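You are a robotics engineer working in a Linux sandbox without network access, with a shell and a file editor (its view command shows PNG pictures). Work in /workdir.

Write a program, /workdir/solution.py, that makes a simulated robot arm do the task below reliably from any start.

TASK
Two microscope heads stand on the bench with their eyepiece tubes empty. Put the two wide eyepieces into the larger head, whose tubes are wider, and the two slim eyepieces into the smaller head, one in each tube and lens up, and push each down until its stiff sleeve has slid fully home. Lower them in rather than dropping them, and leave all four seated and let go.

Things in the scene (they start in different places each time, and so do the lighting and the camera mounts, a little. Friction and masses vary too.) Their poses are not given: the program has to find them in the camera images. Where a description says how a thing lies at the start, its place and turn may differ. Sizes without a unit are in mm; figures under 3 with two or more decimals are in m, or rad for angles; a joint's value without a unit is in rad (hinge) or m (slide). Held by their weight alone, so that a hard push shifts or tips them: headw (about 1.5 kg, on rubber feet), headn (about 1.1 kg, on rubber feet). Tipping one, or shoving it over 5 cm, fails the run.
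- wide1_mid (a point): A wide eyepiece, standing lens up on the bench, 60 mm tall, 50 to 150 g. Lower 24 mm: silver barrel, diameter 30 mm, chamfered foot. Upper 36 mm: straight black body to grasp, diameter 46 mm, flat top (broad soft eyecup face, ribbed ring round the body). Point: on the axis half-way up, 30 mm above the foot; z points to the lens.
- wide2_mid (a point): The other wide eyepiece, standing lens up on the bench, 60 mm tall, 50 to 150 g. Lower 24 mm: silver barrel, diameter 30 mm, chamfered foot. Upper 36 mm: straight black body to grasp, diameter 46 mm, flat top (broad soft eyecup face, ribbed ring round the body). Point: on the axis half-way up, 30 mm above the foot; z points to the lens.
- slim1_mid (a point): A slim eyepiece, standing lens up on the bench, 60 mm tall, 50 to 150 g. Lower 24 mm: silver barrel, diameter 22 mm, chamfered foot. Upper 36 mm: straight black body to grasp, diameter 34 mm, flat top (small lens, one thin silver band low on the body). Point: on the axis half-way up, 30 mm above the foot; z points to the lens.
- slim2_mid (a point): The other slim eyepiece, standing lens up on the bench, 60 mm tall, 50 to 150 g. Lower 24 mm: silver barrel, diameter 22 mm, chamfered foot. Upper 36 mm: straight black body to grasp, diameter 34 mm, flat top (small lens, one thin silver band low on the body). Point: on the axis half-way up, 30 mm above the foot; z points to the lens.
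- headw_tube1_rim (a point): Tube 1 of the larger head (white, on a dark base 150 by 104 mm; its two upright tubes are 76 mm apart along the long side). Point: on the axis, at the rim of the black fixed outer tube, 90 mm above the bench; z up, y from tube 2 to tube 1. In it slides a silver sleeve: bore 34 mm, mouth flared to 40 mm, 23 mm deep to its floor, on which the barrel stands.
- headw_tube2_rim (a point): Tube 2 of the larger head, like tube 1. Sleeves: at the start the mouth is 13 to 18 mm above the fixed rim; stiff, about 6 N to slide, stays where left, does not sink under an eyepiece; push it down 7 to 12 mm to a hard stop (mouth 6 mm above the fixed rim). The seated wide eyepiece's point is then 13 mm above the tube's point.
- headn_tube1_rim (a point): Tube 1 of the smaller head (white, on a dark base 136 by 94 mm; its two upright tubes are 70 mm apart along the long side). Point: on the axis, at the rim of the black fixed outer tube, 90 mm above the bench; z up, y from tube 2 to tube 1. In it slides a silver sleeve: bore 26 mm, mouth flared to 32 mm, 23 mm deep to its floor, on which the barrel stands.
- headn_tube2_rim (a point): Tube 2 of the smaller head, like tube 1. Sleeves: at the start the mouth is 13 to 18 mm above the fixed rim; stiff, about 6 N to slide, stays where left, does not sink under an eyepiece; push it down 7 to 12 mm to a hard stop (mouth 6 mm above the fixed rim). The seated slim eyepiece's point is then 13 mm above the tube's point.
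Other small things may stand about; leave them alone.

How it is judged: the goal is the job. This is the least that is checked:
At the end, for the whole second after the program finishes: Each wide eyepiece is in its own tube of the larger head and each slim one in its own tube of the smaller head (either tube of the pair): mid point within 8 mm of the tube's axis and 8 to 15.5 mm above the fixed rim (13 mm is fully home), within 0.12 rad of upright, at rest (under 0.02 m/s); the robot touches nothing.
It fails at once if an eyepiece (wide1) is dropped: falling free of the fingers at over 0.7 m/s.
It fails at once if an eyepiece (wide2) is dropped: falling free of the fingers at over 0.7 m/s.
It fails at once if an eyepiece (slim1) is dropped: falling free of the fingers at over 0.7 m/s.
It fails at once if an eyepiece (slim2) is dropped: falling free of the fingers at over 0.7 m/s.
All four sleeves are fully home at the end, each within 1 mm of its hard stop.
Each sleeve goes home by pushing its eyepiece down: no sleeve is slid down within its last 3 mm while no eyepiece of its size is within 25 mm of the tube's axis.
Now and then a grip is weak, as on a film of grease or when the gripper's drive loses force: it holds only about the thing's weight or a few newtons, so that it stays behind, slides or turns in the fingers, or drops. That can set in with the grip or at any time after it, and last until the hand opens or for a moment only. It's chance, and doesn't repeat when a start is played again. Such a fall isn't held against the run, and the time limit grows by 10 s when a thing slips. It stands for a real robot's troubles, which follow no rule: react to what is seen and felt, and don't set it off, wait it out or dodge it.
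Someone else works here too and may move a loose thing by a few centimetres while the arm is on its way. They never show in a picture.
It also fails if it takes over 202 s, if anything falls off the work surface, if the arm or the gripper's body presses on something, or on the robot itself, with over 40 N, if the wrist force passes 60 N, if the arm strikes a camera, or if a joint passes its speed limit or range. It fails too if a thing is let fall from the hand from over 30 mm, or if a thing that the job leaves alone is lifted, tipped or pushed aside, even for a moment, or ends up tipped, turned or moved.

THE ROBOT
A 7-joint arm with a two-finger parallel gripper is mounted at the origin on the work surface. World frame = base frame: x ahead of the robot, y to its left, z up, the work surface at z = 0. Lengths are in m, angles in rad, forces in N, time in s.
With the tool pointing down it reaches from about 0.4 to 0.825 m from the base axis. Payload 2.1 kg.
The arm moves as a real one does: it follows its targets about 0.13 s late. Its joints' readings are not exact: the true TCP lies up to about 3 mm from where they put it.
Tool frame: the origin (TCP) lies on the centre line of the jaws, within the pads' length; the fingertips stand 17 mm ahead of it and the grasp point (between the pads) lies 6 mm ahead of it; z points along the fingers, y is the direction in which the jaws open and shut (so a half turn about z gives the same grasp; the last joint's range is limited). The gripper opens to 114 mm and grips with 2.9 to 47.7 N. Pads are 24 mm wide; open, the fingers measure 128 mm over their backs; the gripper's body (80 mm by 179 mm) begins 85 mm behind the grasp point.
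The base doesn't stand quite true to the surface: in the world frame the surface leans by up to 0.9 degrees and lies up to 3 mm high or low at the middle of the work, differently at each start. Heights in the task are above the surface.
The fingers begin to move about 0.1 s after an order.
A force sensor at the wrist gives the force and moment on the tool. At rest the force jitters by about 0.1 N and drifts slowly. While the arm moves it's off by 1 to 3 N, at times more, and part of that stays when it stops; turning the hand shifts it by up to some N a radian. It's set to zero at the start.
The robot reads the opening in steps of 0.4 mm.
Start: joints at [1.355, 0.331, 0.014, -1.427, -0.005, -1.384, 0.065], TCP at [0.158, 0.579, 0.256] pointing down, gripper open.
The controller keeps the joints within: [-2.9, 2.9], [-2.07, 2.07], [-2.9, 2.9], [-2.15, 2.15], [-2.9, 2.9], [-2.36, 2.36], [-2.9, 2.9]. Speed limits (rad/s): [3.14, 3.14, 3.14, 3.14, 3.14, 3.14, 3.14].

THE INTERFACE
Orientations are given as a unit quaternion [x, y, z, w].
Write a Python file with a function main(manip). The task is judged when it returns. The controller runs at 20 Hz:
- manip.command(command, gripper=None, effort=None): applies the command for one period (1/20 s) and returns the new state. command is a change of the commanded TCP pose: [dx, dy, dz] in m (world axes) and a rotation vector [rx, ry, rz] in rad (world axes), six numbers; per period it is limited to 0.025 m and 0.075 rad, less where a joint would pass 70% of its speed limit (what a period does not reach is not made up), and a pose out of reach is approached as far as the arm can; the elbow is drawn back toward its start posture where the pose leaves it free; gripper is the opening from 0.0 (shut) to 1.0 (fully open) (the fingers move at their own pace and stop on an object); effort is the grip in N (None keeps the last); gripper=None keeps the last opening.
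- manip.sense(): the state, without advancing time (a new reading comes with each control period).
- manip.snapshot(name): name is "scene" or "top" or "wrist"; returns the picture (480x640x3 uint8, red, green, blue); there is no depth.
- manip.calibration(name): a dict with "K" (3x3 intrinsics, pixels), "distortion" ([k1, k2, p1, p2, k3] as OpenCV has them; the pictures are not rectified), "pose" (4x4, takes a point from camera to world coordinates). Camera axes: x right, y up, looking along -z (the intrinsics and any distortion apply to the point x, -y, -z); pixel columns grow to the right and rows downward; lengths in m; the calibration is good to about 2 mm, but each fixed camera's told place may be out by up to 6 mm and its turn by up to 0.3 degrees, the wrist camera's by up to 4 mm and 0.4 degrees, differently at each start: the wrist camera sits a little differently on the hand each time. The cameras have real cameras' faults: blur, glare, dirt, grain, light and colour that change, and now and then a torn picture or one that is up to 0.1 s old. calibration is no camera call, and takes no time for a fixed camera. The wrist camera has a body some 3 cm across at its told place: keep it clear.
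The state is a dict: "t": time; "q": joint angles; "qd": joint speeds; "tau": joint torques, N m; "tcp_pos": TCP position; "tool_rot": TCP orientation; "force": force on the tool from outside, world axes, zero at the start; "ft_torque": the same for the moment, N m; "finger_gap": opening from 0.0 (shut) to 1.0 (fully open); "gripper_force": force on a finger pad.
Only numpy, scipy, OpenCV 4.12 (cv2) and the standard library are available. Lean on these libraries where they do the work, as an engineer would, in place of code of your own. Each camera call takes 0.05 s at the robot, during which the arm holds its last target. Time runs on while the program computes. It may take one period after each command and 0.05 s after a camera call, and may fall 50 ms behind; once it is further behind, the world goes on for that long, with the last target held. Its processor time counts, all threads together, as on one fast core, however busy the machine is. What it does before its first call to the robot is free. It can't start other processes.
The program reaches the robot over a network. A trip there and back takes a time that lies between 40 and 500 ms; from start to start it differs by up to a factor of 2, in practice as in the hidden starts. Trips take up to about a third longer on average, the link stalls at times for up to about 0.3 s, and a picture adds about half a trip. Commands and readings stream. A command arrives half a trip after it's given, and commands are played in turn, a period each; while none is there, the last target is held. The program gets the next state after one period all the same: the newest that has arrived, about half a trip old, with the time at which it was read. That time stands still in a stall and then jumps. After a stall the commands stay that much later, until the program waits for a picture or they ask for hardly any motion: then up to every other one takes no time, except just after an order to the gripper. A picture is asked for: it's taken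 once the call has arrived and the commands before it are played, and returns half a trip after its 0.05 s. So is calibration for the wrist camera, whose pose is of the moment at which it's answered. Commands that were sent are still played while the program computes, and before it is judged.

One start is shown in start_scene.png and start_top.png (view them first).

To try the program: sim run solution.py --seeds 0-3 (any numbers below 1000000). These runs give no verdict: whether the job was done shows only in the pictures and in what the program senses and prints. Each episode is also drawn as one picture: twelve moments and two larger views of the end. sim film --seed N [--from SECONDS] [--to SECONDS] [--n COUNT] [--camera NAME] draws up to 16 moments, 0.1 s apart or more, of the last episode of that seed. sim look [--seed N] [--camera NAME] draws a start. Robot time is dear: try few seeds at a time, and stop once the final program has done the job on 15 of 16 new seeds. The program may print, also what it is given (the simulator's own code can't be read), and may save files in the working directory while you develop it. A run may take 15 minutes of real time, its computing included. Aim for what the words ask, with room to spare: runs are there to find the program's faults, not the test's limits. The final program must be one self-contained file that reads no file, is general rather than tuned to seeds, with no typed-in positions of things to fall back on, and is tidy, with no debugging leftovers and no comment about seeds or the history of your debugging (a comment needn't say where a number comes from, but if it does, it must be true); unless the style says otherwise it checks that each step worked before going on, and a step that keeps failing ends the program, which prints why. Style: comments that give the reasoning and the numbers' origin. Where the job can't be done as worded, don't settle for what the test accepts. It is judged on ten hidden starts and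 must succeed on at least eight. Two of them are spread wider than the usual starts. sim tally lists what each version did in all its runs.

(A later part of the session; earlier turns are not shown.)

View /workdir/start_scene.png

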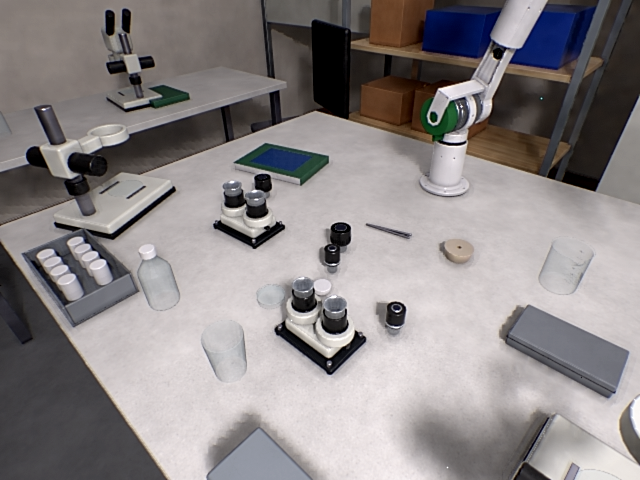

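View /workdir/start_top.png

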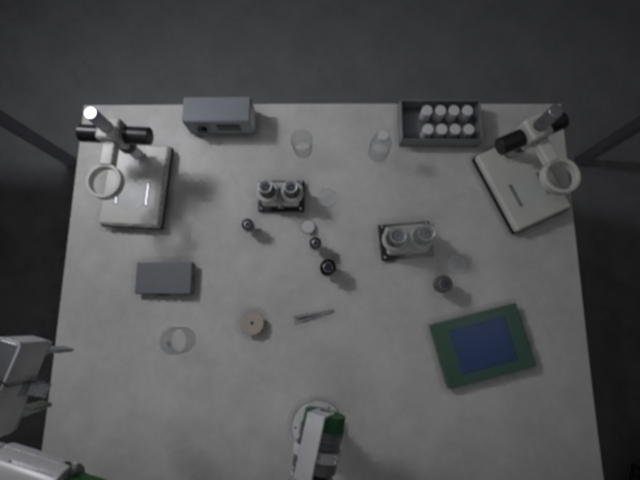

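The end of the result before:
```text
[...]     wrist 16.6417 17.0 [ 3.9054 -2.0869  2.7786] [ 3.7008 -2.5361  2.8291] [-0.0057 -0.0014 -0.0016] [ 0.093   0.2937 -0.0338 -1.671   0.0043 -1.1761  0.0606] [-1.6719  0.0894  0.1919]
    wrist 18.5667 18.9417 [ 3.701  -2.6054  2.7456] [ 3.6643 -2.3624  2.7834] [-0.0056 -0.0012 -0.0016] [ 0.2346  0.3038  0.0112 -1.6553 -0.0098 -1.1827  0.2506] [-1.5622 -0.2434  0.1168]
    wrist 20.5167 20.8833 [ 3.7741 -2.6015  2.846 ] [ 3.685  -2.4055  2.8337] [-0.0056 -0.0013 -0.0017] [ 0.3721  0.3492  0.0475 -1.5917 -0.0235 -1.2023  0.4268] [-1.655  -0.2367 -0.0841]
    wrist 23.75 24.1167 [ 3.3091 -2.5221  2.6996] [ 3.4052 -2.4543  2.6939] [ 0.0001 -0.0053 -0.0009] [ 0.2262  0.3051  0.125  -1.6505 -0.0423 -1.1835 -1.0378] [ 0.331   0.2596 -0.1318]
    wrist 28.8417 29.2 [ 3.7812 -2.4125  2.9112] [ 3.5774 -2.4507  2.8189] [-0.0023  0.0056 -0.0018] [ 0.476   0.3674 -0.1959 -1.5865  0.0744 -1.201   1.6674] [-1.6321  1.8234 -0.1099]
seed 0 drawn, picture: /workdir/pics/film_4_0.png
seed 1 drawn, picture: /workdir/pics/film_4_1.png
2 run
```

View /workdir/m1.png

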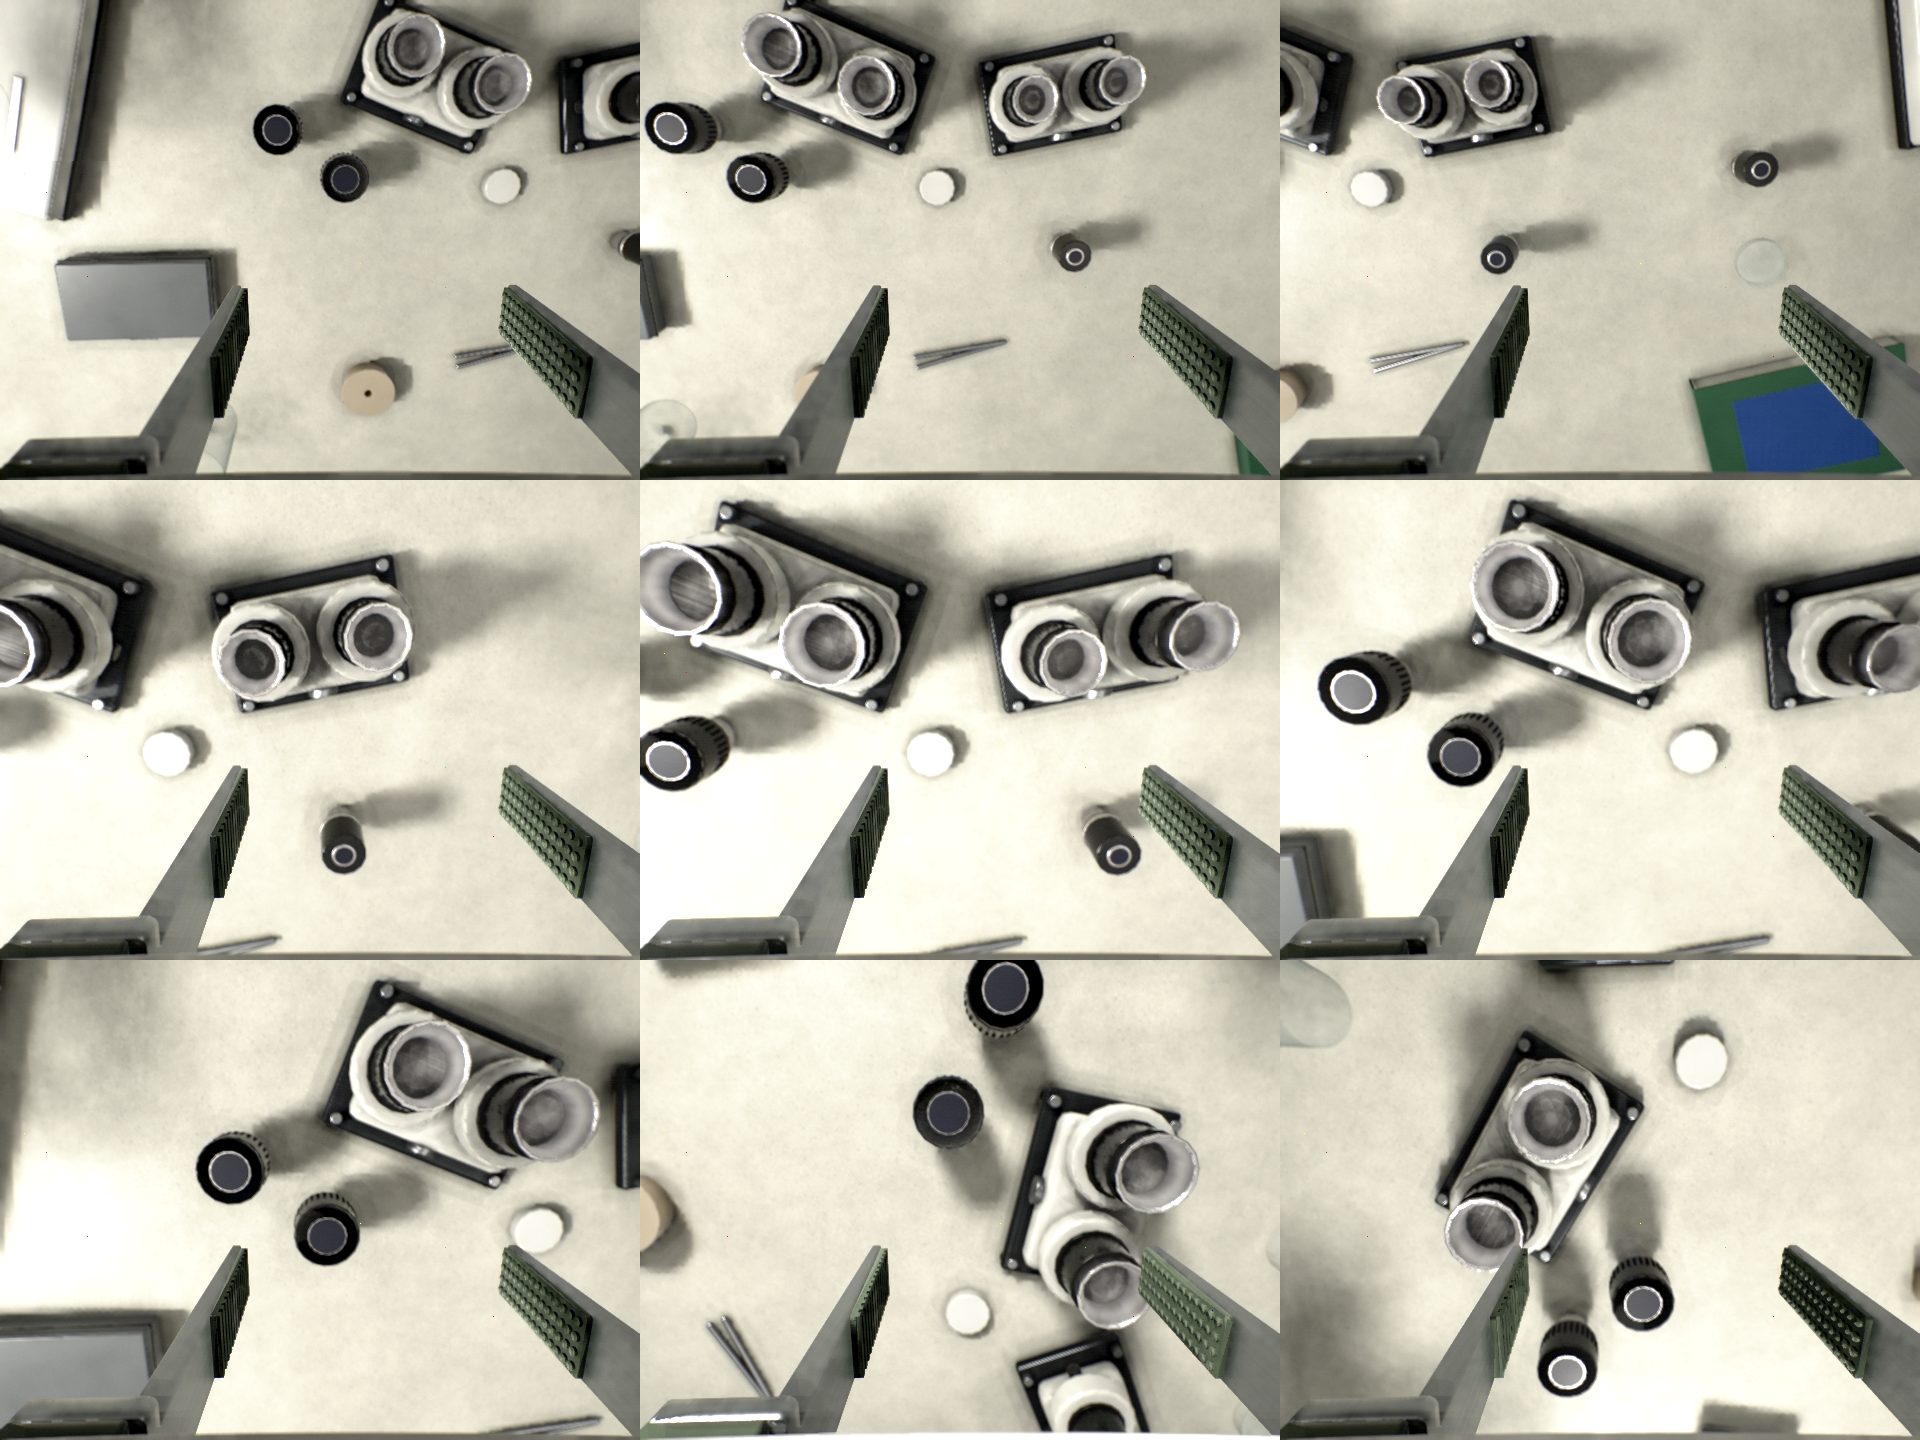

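```bash
cd /workdir; cat > a.py <<'E'
import cv2,numpy as np,pickle
from scipy.spatial.transform import Rotation as R
np.set_printoptions(precision=4,suppress=True,linewidth=150)
for f in ['270240','267748']:
  P,L=pickle.load(open(f'd/p1_{f}.pkl','rb'))
  for n,im,c,s in P[2:]:
    T=np.eye(4);T[:3,:3]=R.from_quat(s['tool_rot']).as_matrix();T[:3,3]=s['tcp_pos']
    X=np.linalg.inv(T)@c['pose'];print(X[:3,3]*1e3,R.from_matrix(X[:3,:3]).as_rotvec())
for s,p,r in L[10:80:2]: print(s['t'],(s['tcp_pos']-p)*1e3,s['force'])
I=[p[1][...,::-1] for p in P[2:]]
cv2.imwrite('m1.png',np.vstack([np.hstack(I[0:3]),np.hstack(I[3:6]),np.hstack(I[7:10])]))
P,L=pickle.load(open(f'd/p1_270240.pkl','rb'))
cv2.imwrite('m2.png',cv2.resize(np.vstack([P[8][1][:330,:,::-1],P[6][1][60:420,:,::-1]]),None,fx=2.5,fy=2.5,interpolation=cv2.INTER_CUBIC))
E
python3 a.py
```

View /workdir/m1.png

View /workdir/m2.png

```text
[  80.939   -25.3378 -162.305 ] [2.0769 2.0756 0.2834]
[  80.9268  -25.3289 -162.3044] [2.0769 2.0755 0.2835]
[  80.9204  -25.3187 -162.3192] [2.0769 2.0756 0.2834]
[  80.937   -25.3336 -162.3234] [2.0769 2.0756 0.2834]
[  80.9342  -25.3319 -162.3071] [2.0769 2.0756 0.2835]
[  80.9339  -25.3193 -162.2975] [2.0769 2.0756 0.2835]
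[  80.9397  -25.3173 -162.3114] [2.0768 2.0756 0.2834]
[  80.9405  -25.3173 -162.2897] [2.0768 2.0756 0.2835]
[  80.9378  -25.3329 -162.2936] [2.0769 2.0756 0.2835]
[  80.9213  -25.3171 -162.2971] [2.0769 2.0755 0.2834]
[  80.9288  -25.3346 -162.3095] [2.0769 2.0755 0.2835]
[  80.9267  -25.3378 -162.3184] [2.0769 2.0755 0.2835]
[  80.9236  -25.3011 -162.3079] [2.0768 2.0756 0.2835]
[  80.9306  -25.2945 -162.2781] [2.0768 2.0756 0.2835]
[  80.942   -25.3218 -162.311 ] [2.0769 2.0756 0.2834]
[  80.9336  -25.324  -162.3129] [2.0769 2.0756 0.2835]
[  80.9445  -25.3051 -162.321 ] [2.0769 2.0756 0.2834]
[  80.9295  -25.348  -162.292 ] [2.0769 2.0755 0.2835]
[  80.9446  -25.3403 -162.3148] [2.0769 2.0755 0.2835]
[  80.9211  -25.3288 -162.3275] [2.0769 2.0755 0.2835]
1.0 [-0.2331  0.0741  0.029 ] [-0.1809  0.2317  0.2826]
1.1083 [-0.2749  0.0798  0.0147] [-0.3995  0.3388 -0.0207]
1.1917 [-0.2464  0.0616  0.005 ] [-0.2703  0.2151 -0.1382]
1.8917 [-0.5146  0.3709 -0.0188] [-0.0549  0.2001  0.2108]
1.9833 [-2.9565  2.9006 -0.3737] [-0.0829  0.2059  0.2409]
2.0917 [-7.7402  7.9166 -1.006 ] [-0.0431  0.2333  0.1023]
2.1917 [-14.8749  15.3669  -1.9832] [-0.1012  0.3313  0.168 ]
2.2917 [-24.2479  25.1557  -3.2528] [0.0403 0.3052 0.213 ]
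2.375 [-35.4373  37.0143  -4.8084] [-0.287   0.5936  0.1497]
2.4917 [-44.5224  48.5004  -4.2835] [0.106  1.0252 0.0466]
2.5917 [-53.306   58.195   -4.9712] [0.1072 1.2919 0.0183]
2.6917 [-63.0949  67.7498  -6.2134] [-0.3526 -0.2765  0.7724]
2.7833 [-72.3385  77.3109  -7.4027] [-0.3963  0.7126  2.1343]
2.8833 [-79.7889  85.1774  -8.386 ] [-1.1022  1.0523  0.3523]
2.9917 [-85.0389  90.7674  -9.0711] [-1.795  -0.0944 -0.442 ]
3.0833 [-91.5106  97.5694  -9.9635] [-0.9922 -0.0488 -1.6277]
3.1833 [-95.4568 101.9407 -10.5276] [-0.6674 -0.3003 -0.5169]
3.2833 [-98.0393 104.9061 -10.909 ] [ 0.2672  0.8517 -1.1256]
3.3833 [-99.3192 106.1287 -11.1147] [-0.8536 -2.1319 -0.8421]
3.4833 [-99.1346 105.8765 -11.1258] [ 0.0745 -0.0922 -1.0758]
3.5917 [-95.7708 102.3596 -10.6549] [-1.2681 -0.1966 -2.608 ]
3.6917 [-92.711   99.0972 -10.2359] [-2.5029 -0.6879 -1.5085]
3.7833 [-90.5333  95.3567 -10.8786] [0.468  1.5831 0.6711]
3.8833 [-85.8615  88.2033 -10.9001] [-1.9788 -0.5444 -1.0619]
3.9917 [-77.4168  78.8964  -8.5391] [-3.2727  0.3825 -0.421 ]
4.0917 [-69.5315  70.4044  -7.217 ] [-0.9624 -0.286  -0.5292]
4.1917 [-60.595   60.8771  -5.9301] [-2.1793 -0.8887 -0.2782]
4.2917 [-50.6691  50.2876  -4.585 ] [-0.3979 -0.0623  0.6851]
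4.375 [-42.0616  41.0399  -3.3864] [-0.3062 -0.3813  2.1771]
4.4917 [-27.9354  25.623   -1.4904] [-1.3424  1.0525  1.1001]
4.5917 [-17.5277  14.9527   0.0328] [-1.233  -1.0158  1.0292]
4.65 [-12.0439   9.8847   0.8465] [ 0.0166 -0.8656  0.4338]
4.7833 [-2.4701  1.0177  2.2203] [-1.3546 -0.5855 -0.2   ]
4.8833 [ 1.3921 -1.6723  2.5537] [-1.3387 -0.3201  0.1374]
5.9583 [3.6358 1.3478 2.8892] [-1.7694  0.1532  0.0746]
```

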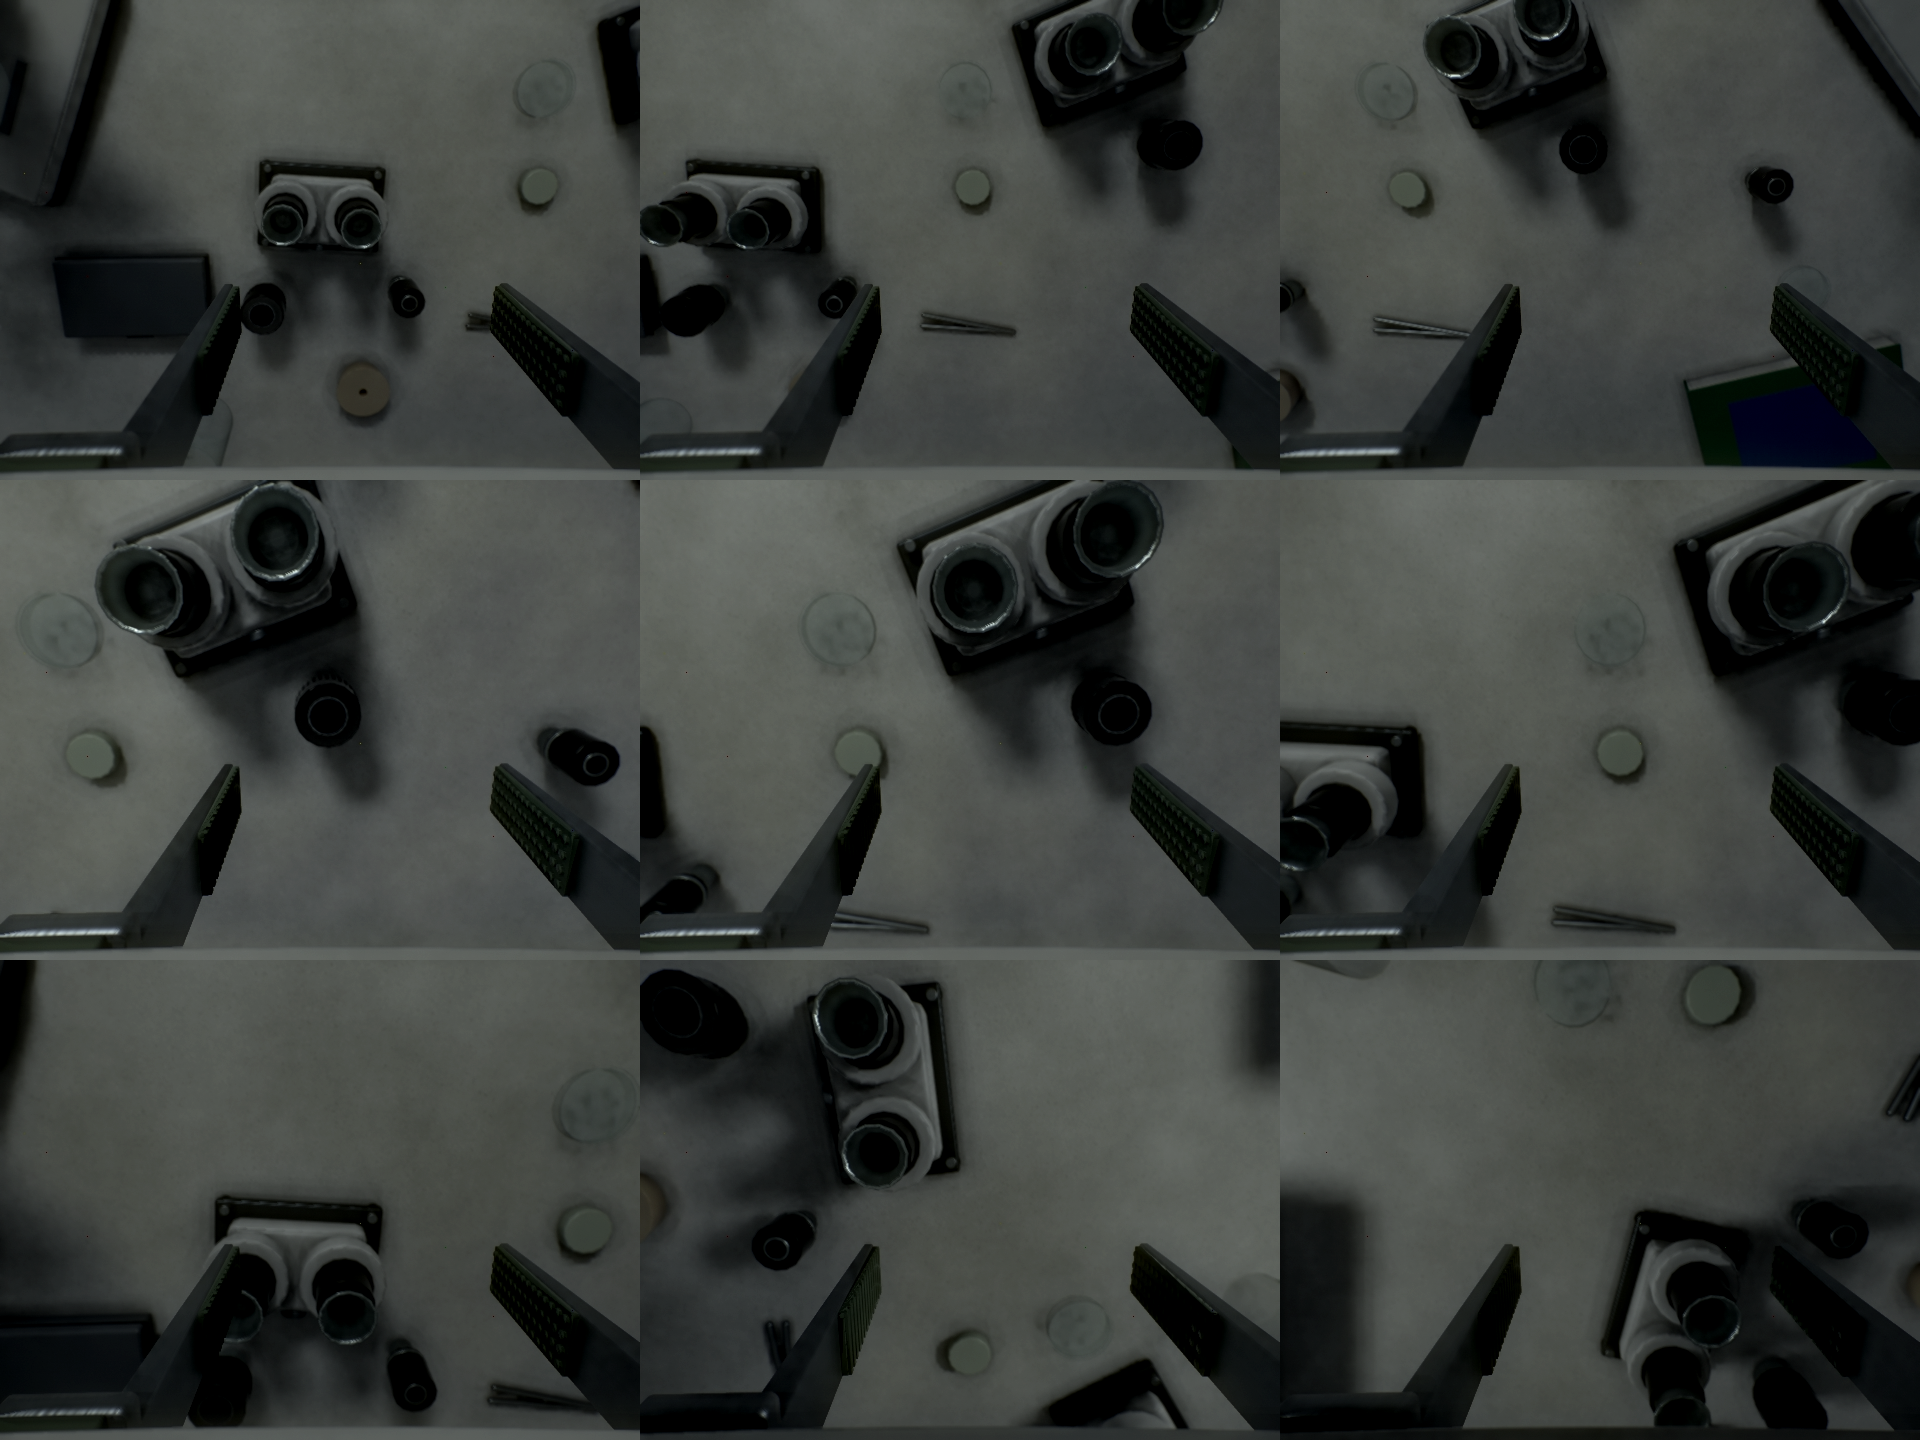

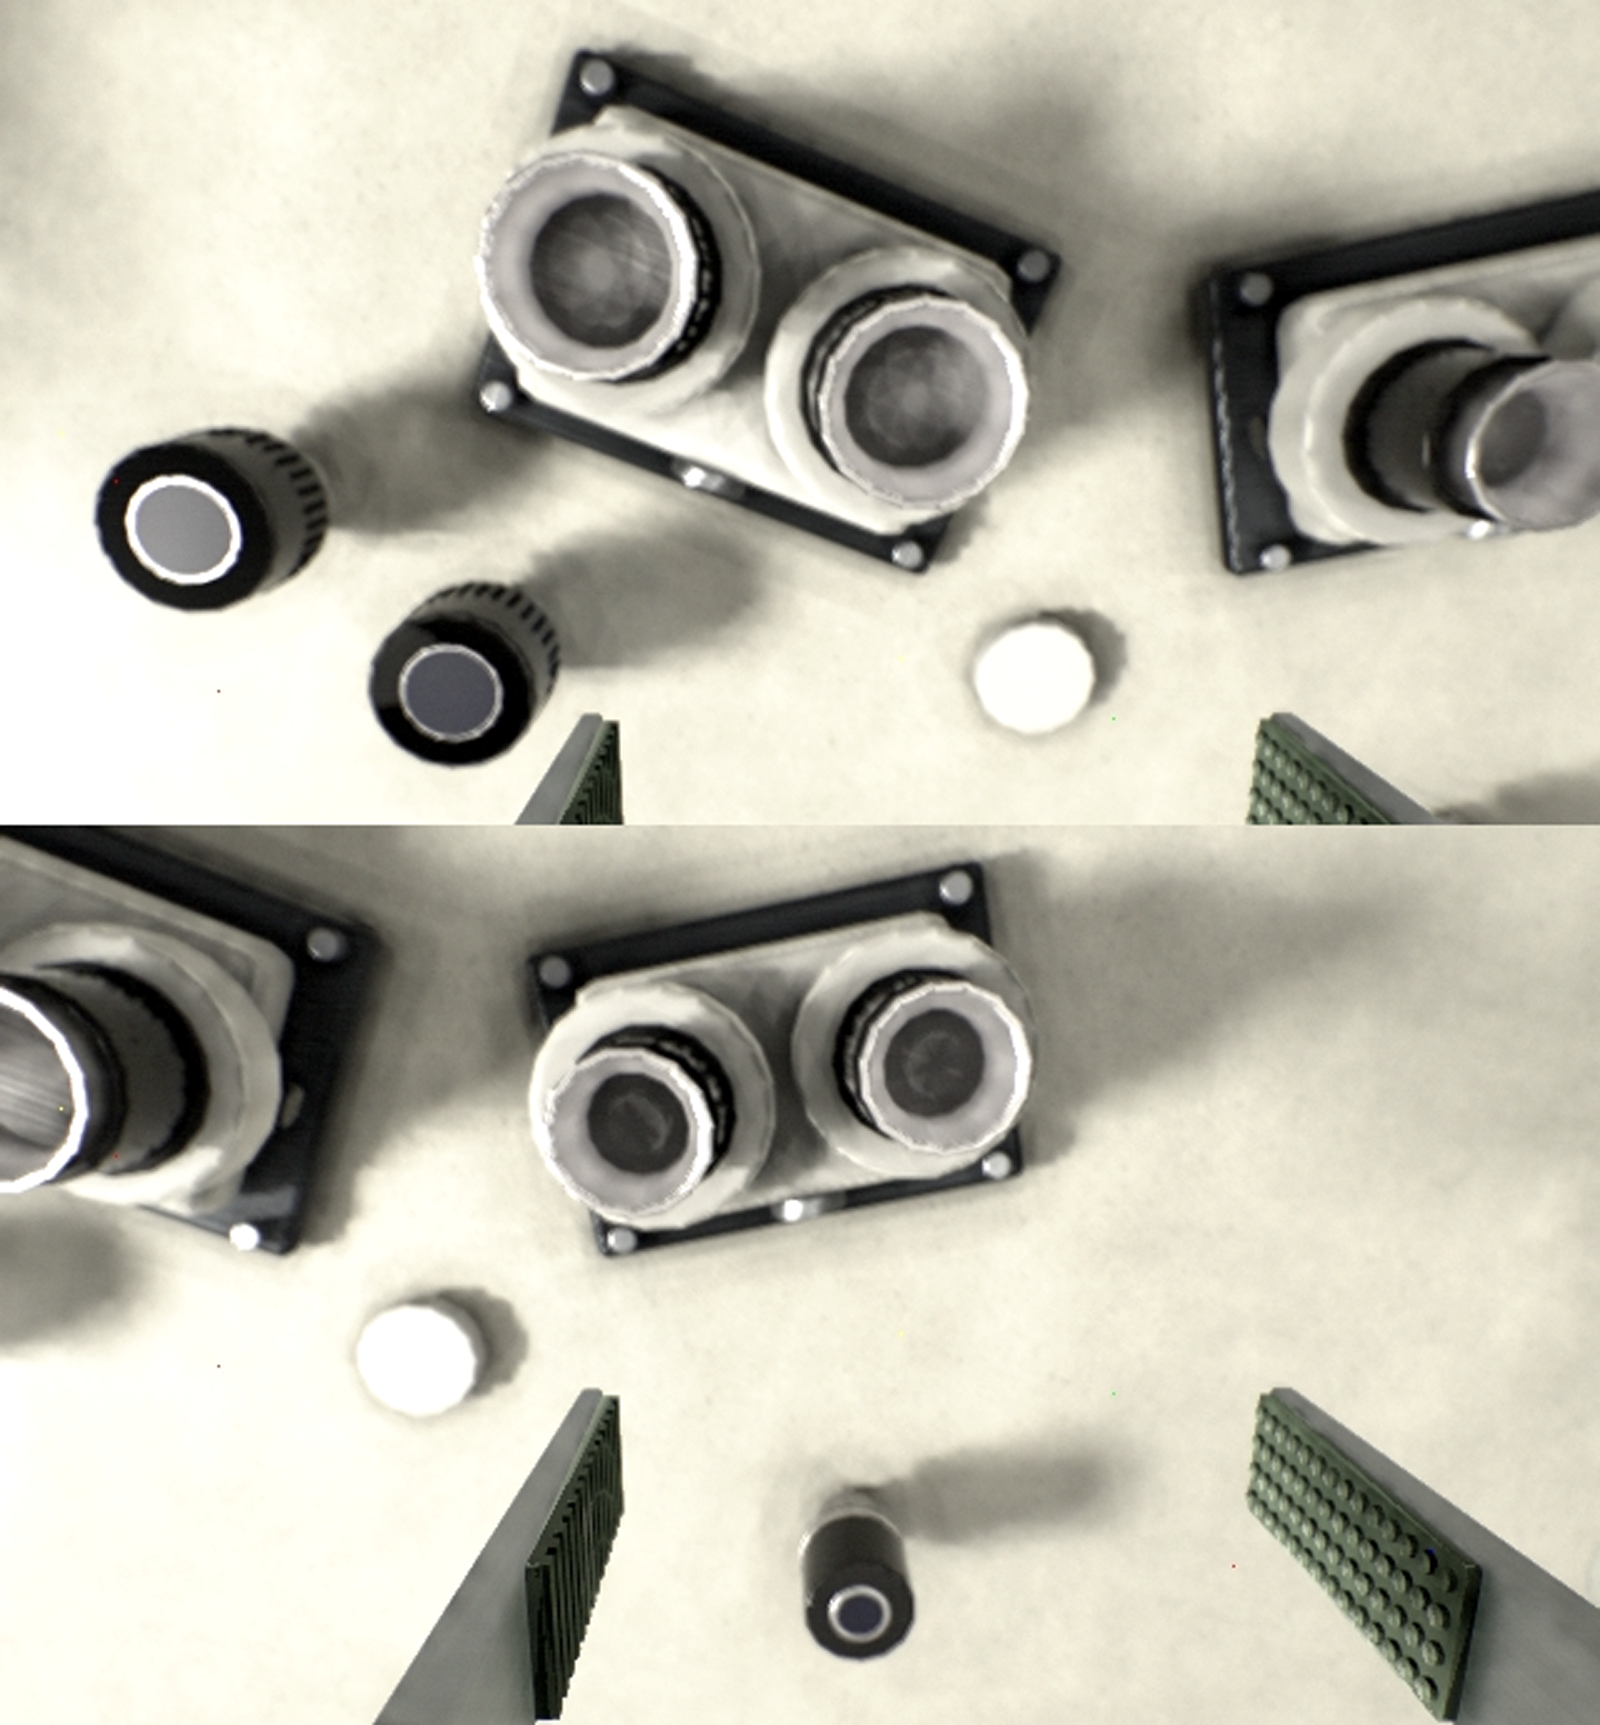

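```bash
cd /workdir; cat > a.py <<'E'
import cv2,numpy as np,pickle
np.set_printoptions(precision=4,suppress=True,linewidth=150)
def mk(im,c):
    g=cv2.undistort(im.astype(np.float32).mean(2),c['K'],c['distortion'])
    L=np.log(g/np.median(g)+.06)
    return L,c['K']@np.diag([1,-1,-1])@np.linalg.inv(c['pose'])[:3]
def ortho(L,P,x0,y0,z,res,nx,ny):
    H=P@np.array([[0,-res,x0],[-res,0,y0],[0,0,z],[0,0,1]])
    return cv2.warpPerspective(L,H,(ny,nx),flags=cv2.INTER_CUBIC|cv2.WARP_INVERSE_MAP)
u=lambda L:np.clip((L+2.9)*68,0,255).astype(np.uint8)
if __name__=='__main__':
  rows=[]
  for f,ids in [('270240',[0,3,8]),('267748',[0,3,6])]:
    Ps,_=pickle.load(open(f'd/p1_{f}.pkl','rb'))
    rows.append(np.vstack([u(ortho(*mk(Ps[i][1],Ps[i][2]),.85,.48,.105,.001,520,960)) for i in ids]))
  cv2.imwrite('m1.png',np.hstack(rows))
  cv2.imwrite('m2.png',cv2.resize(np.vstack([u(mk(*Ps[i][1:3])[0])[:340] for i in (5,10)]),None,fx=2.5,fy=2.5,interpolation=cv2.INTER_CUBIC))
E
python3 a.py
```

View /workdir/m1.png

View /workdir/m2.png

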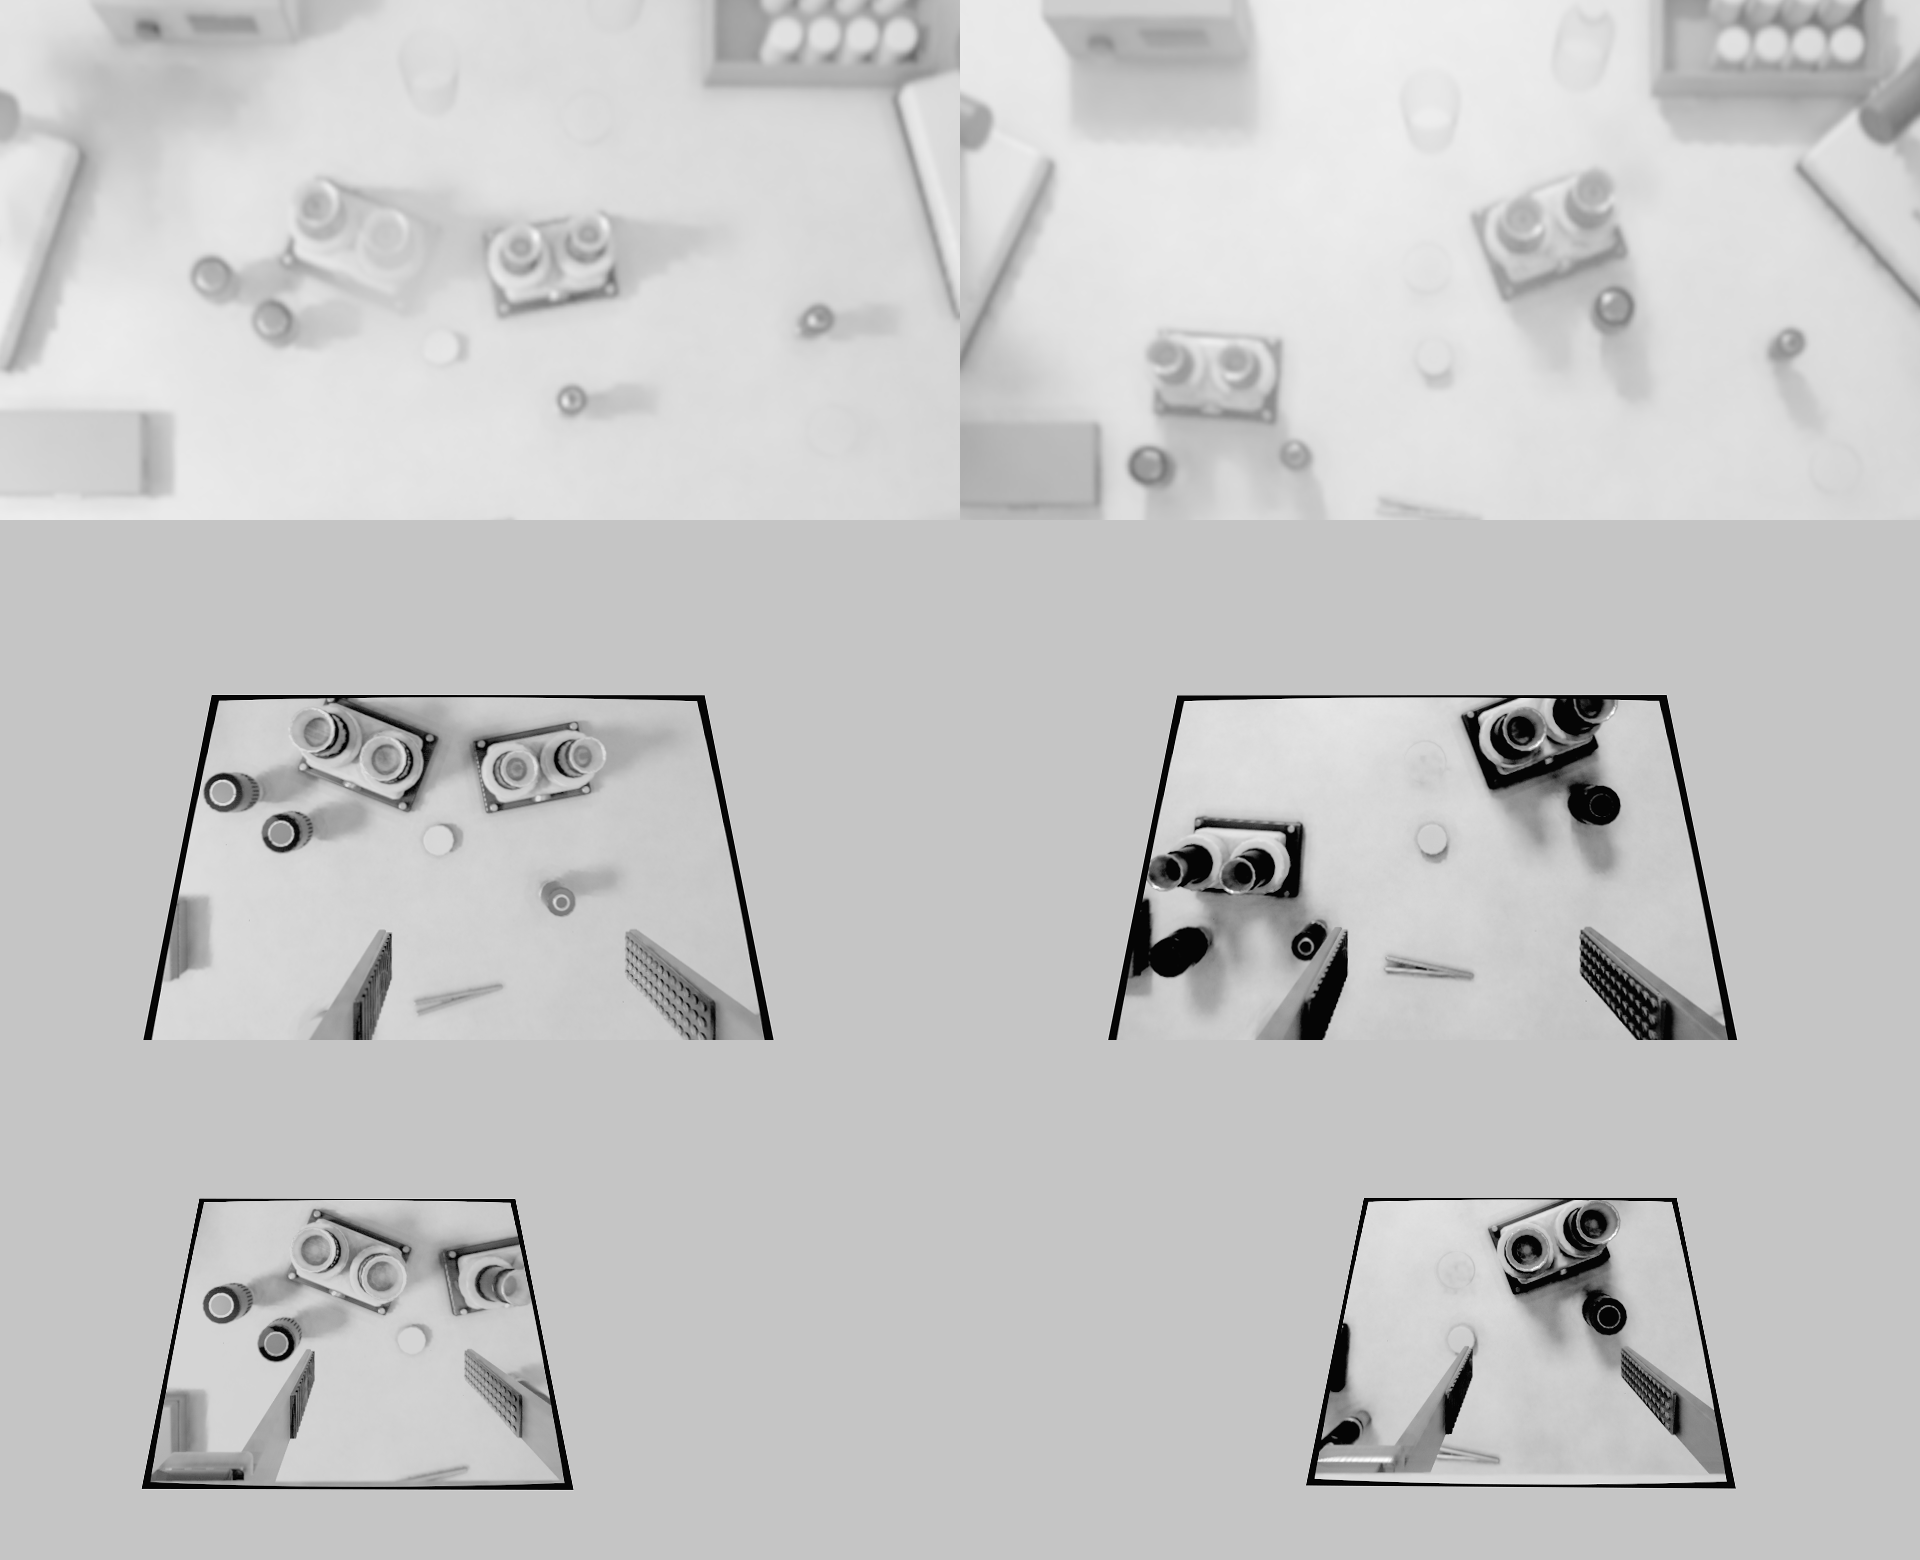

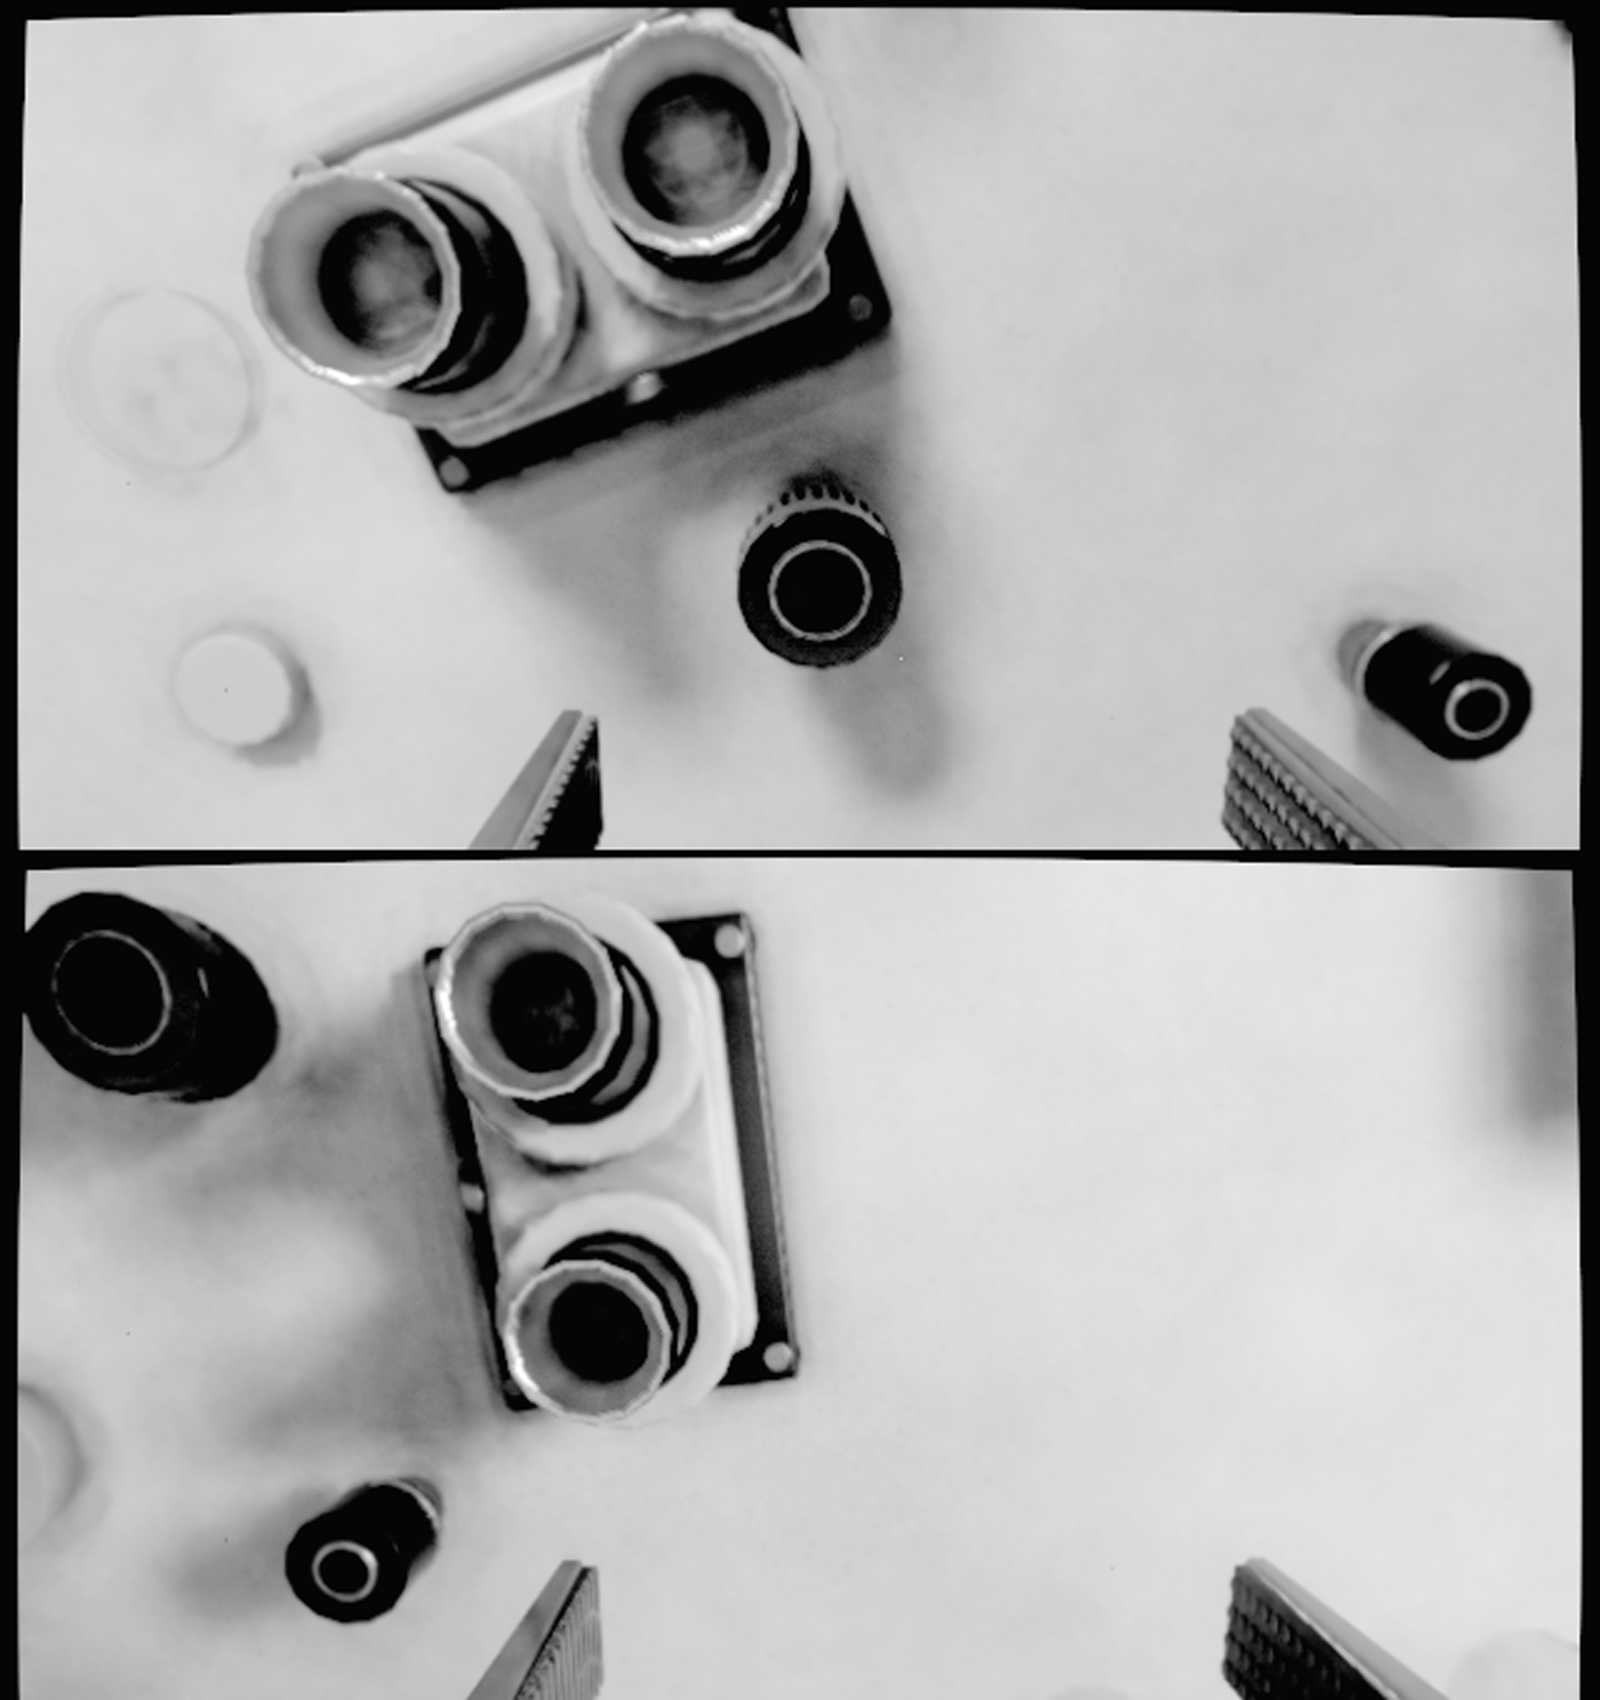

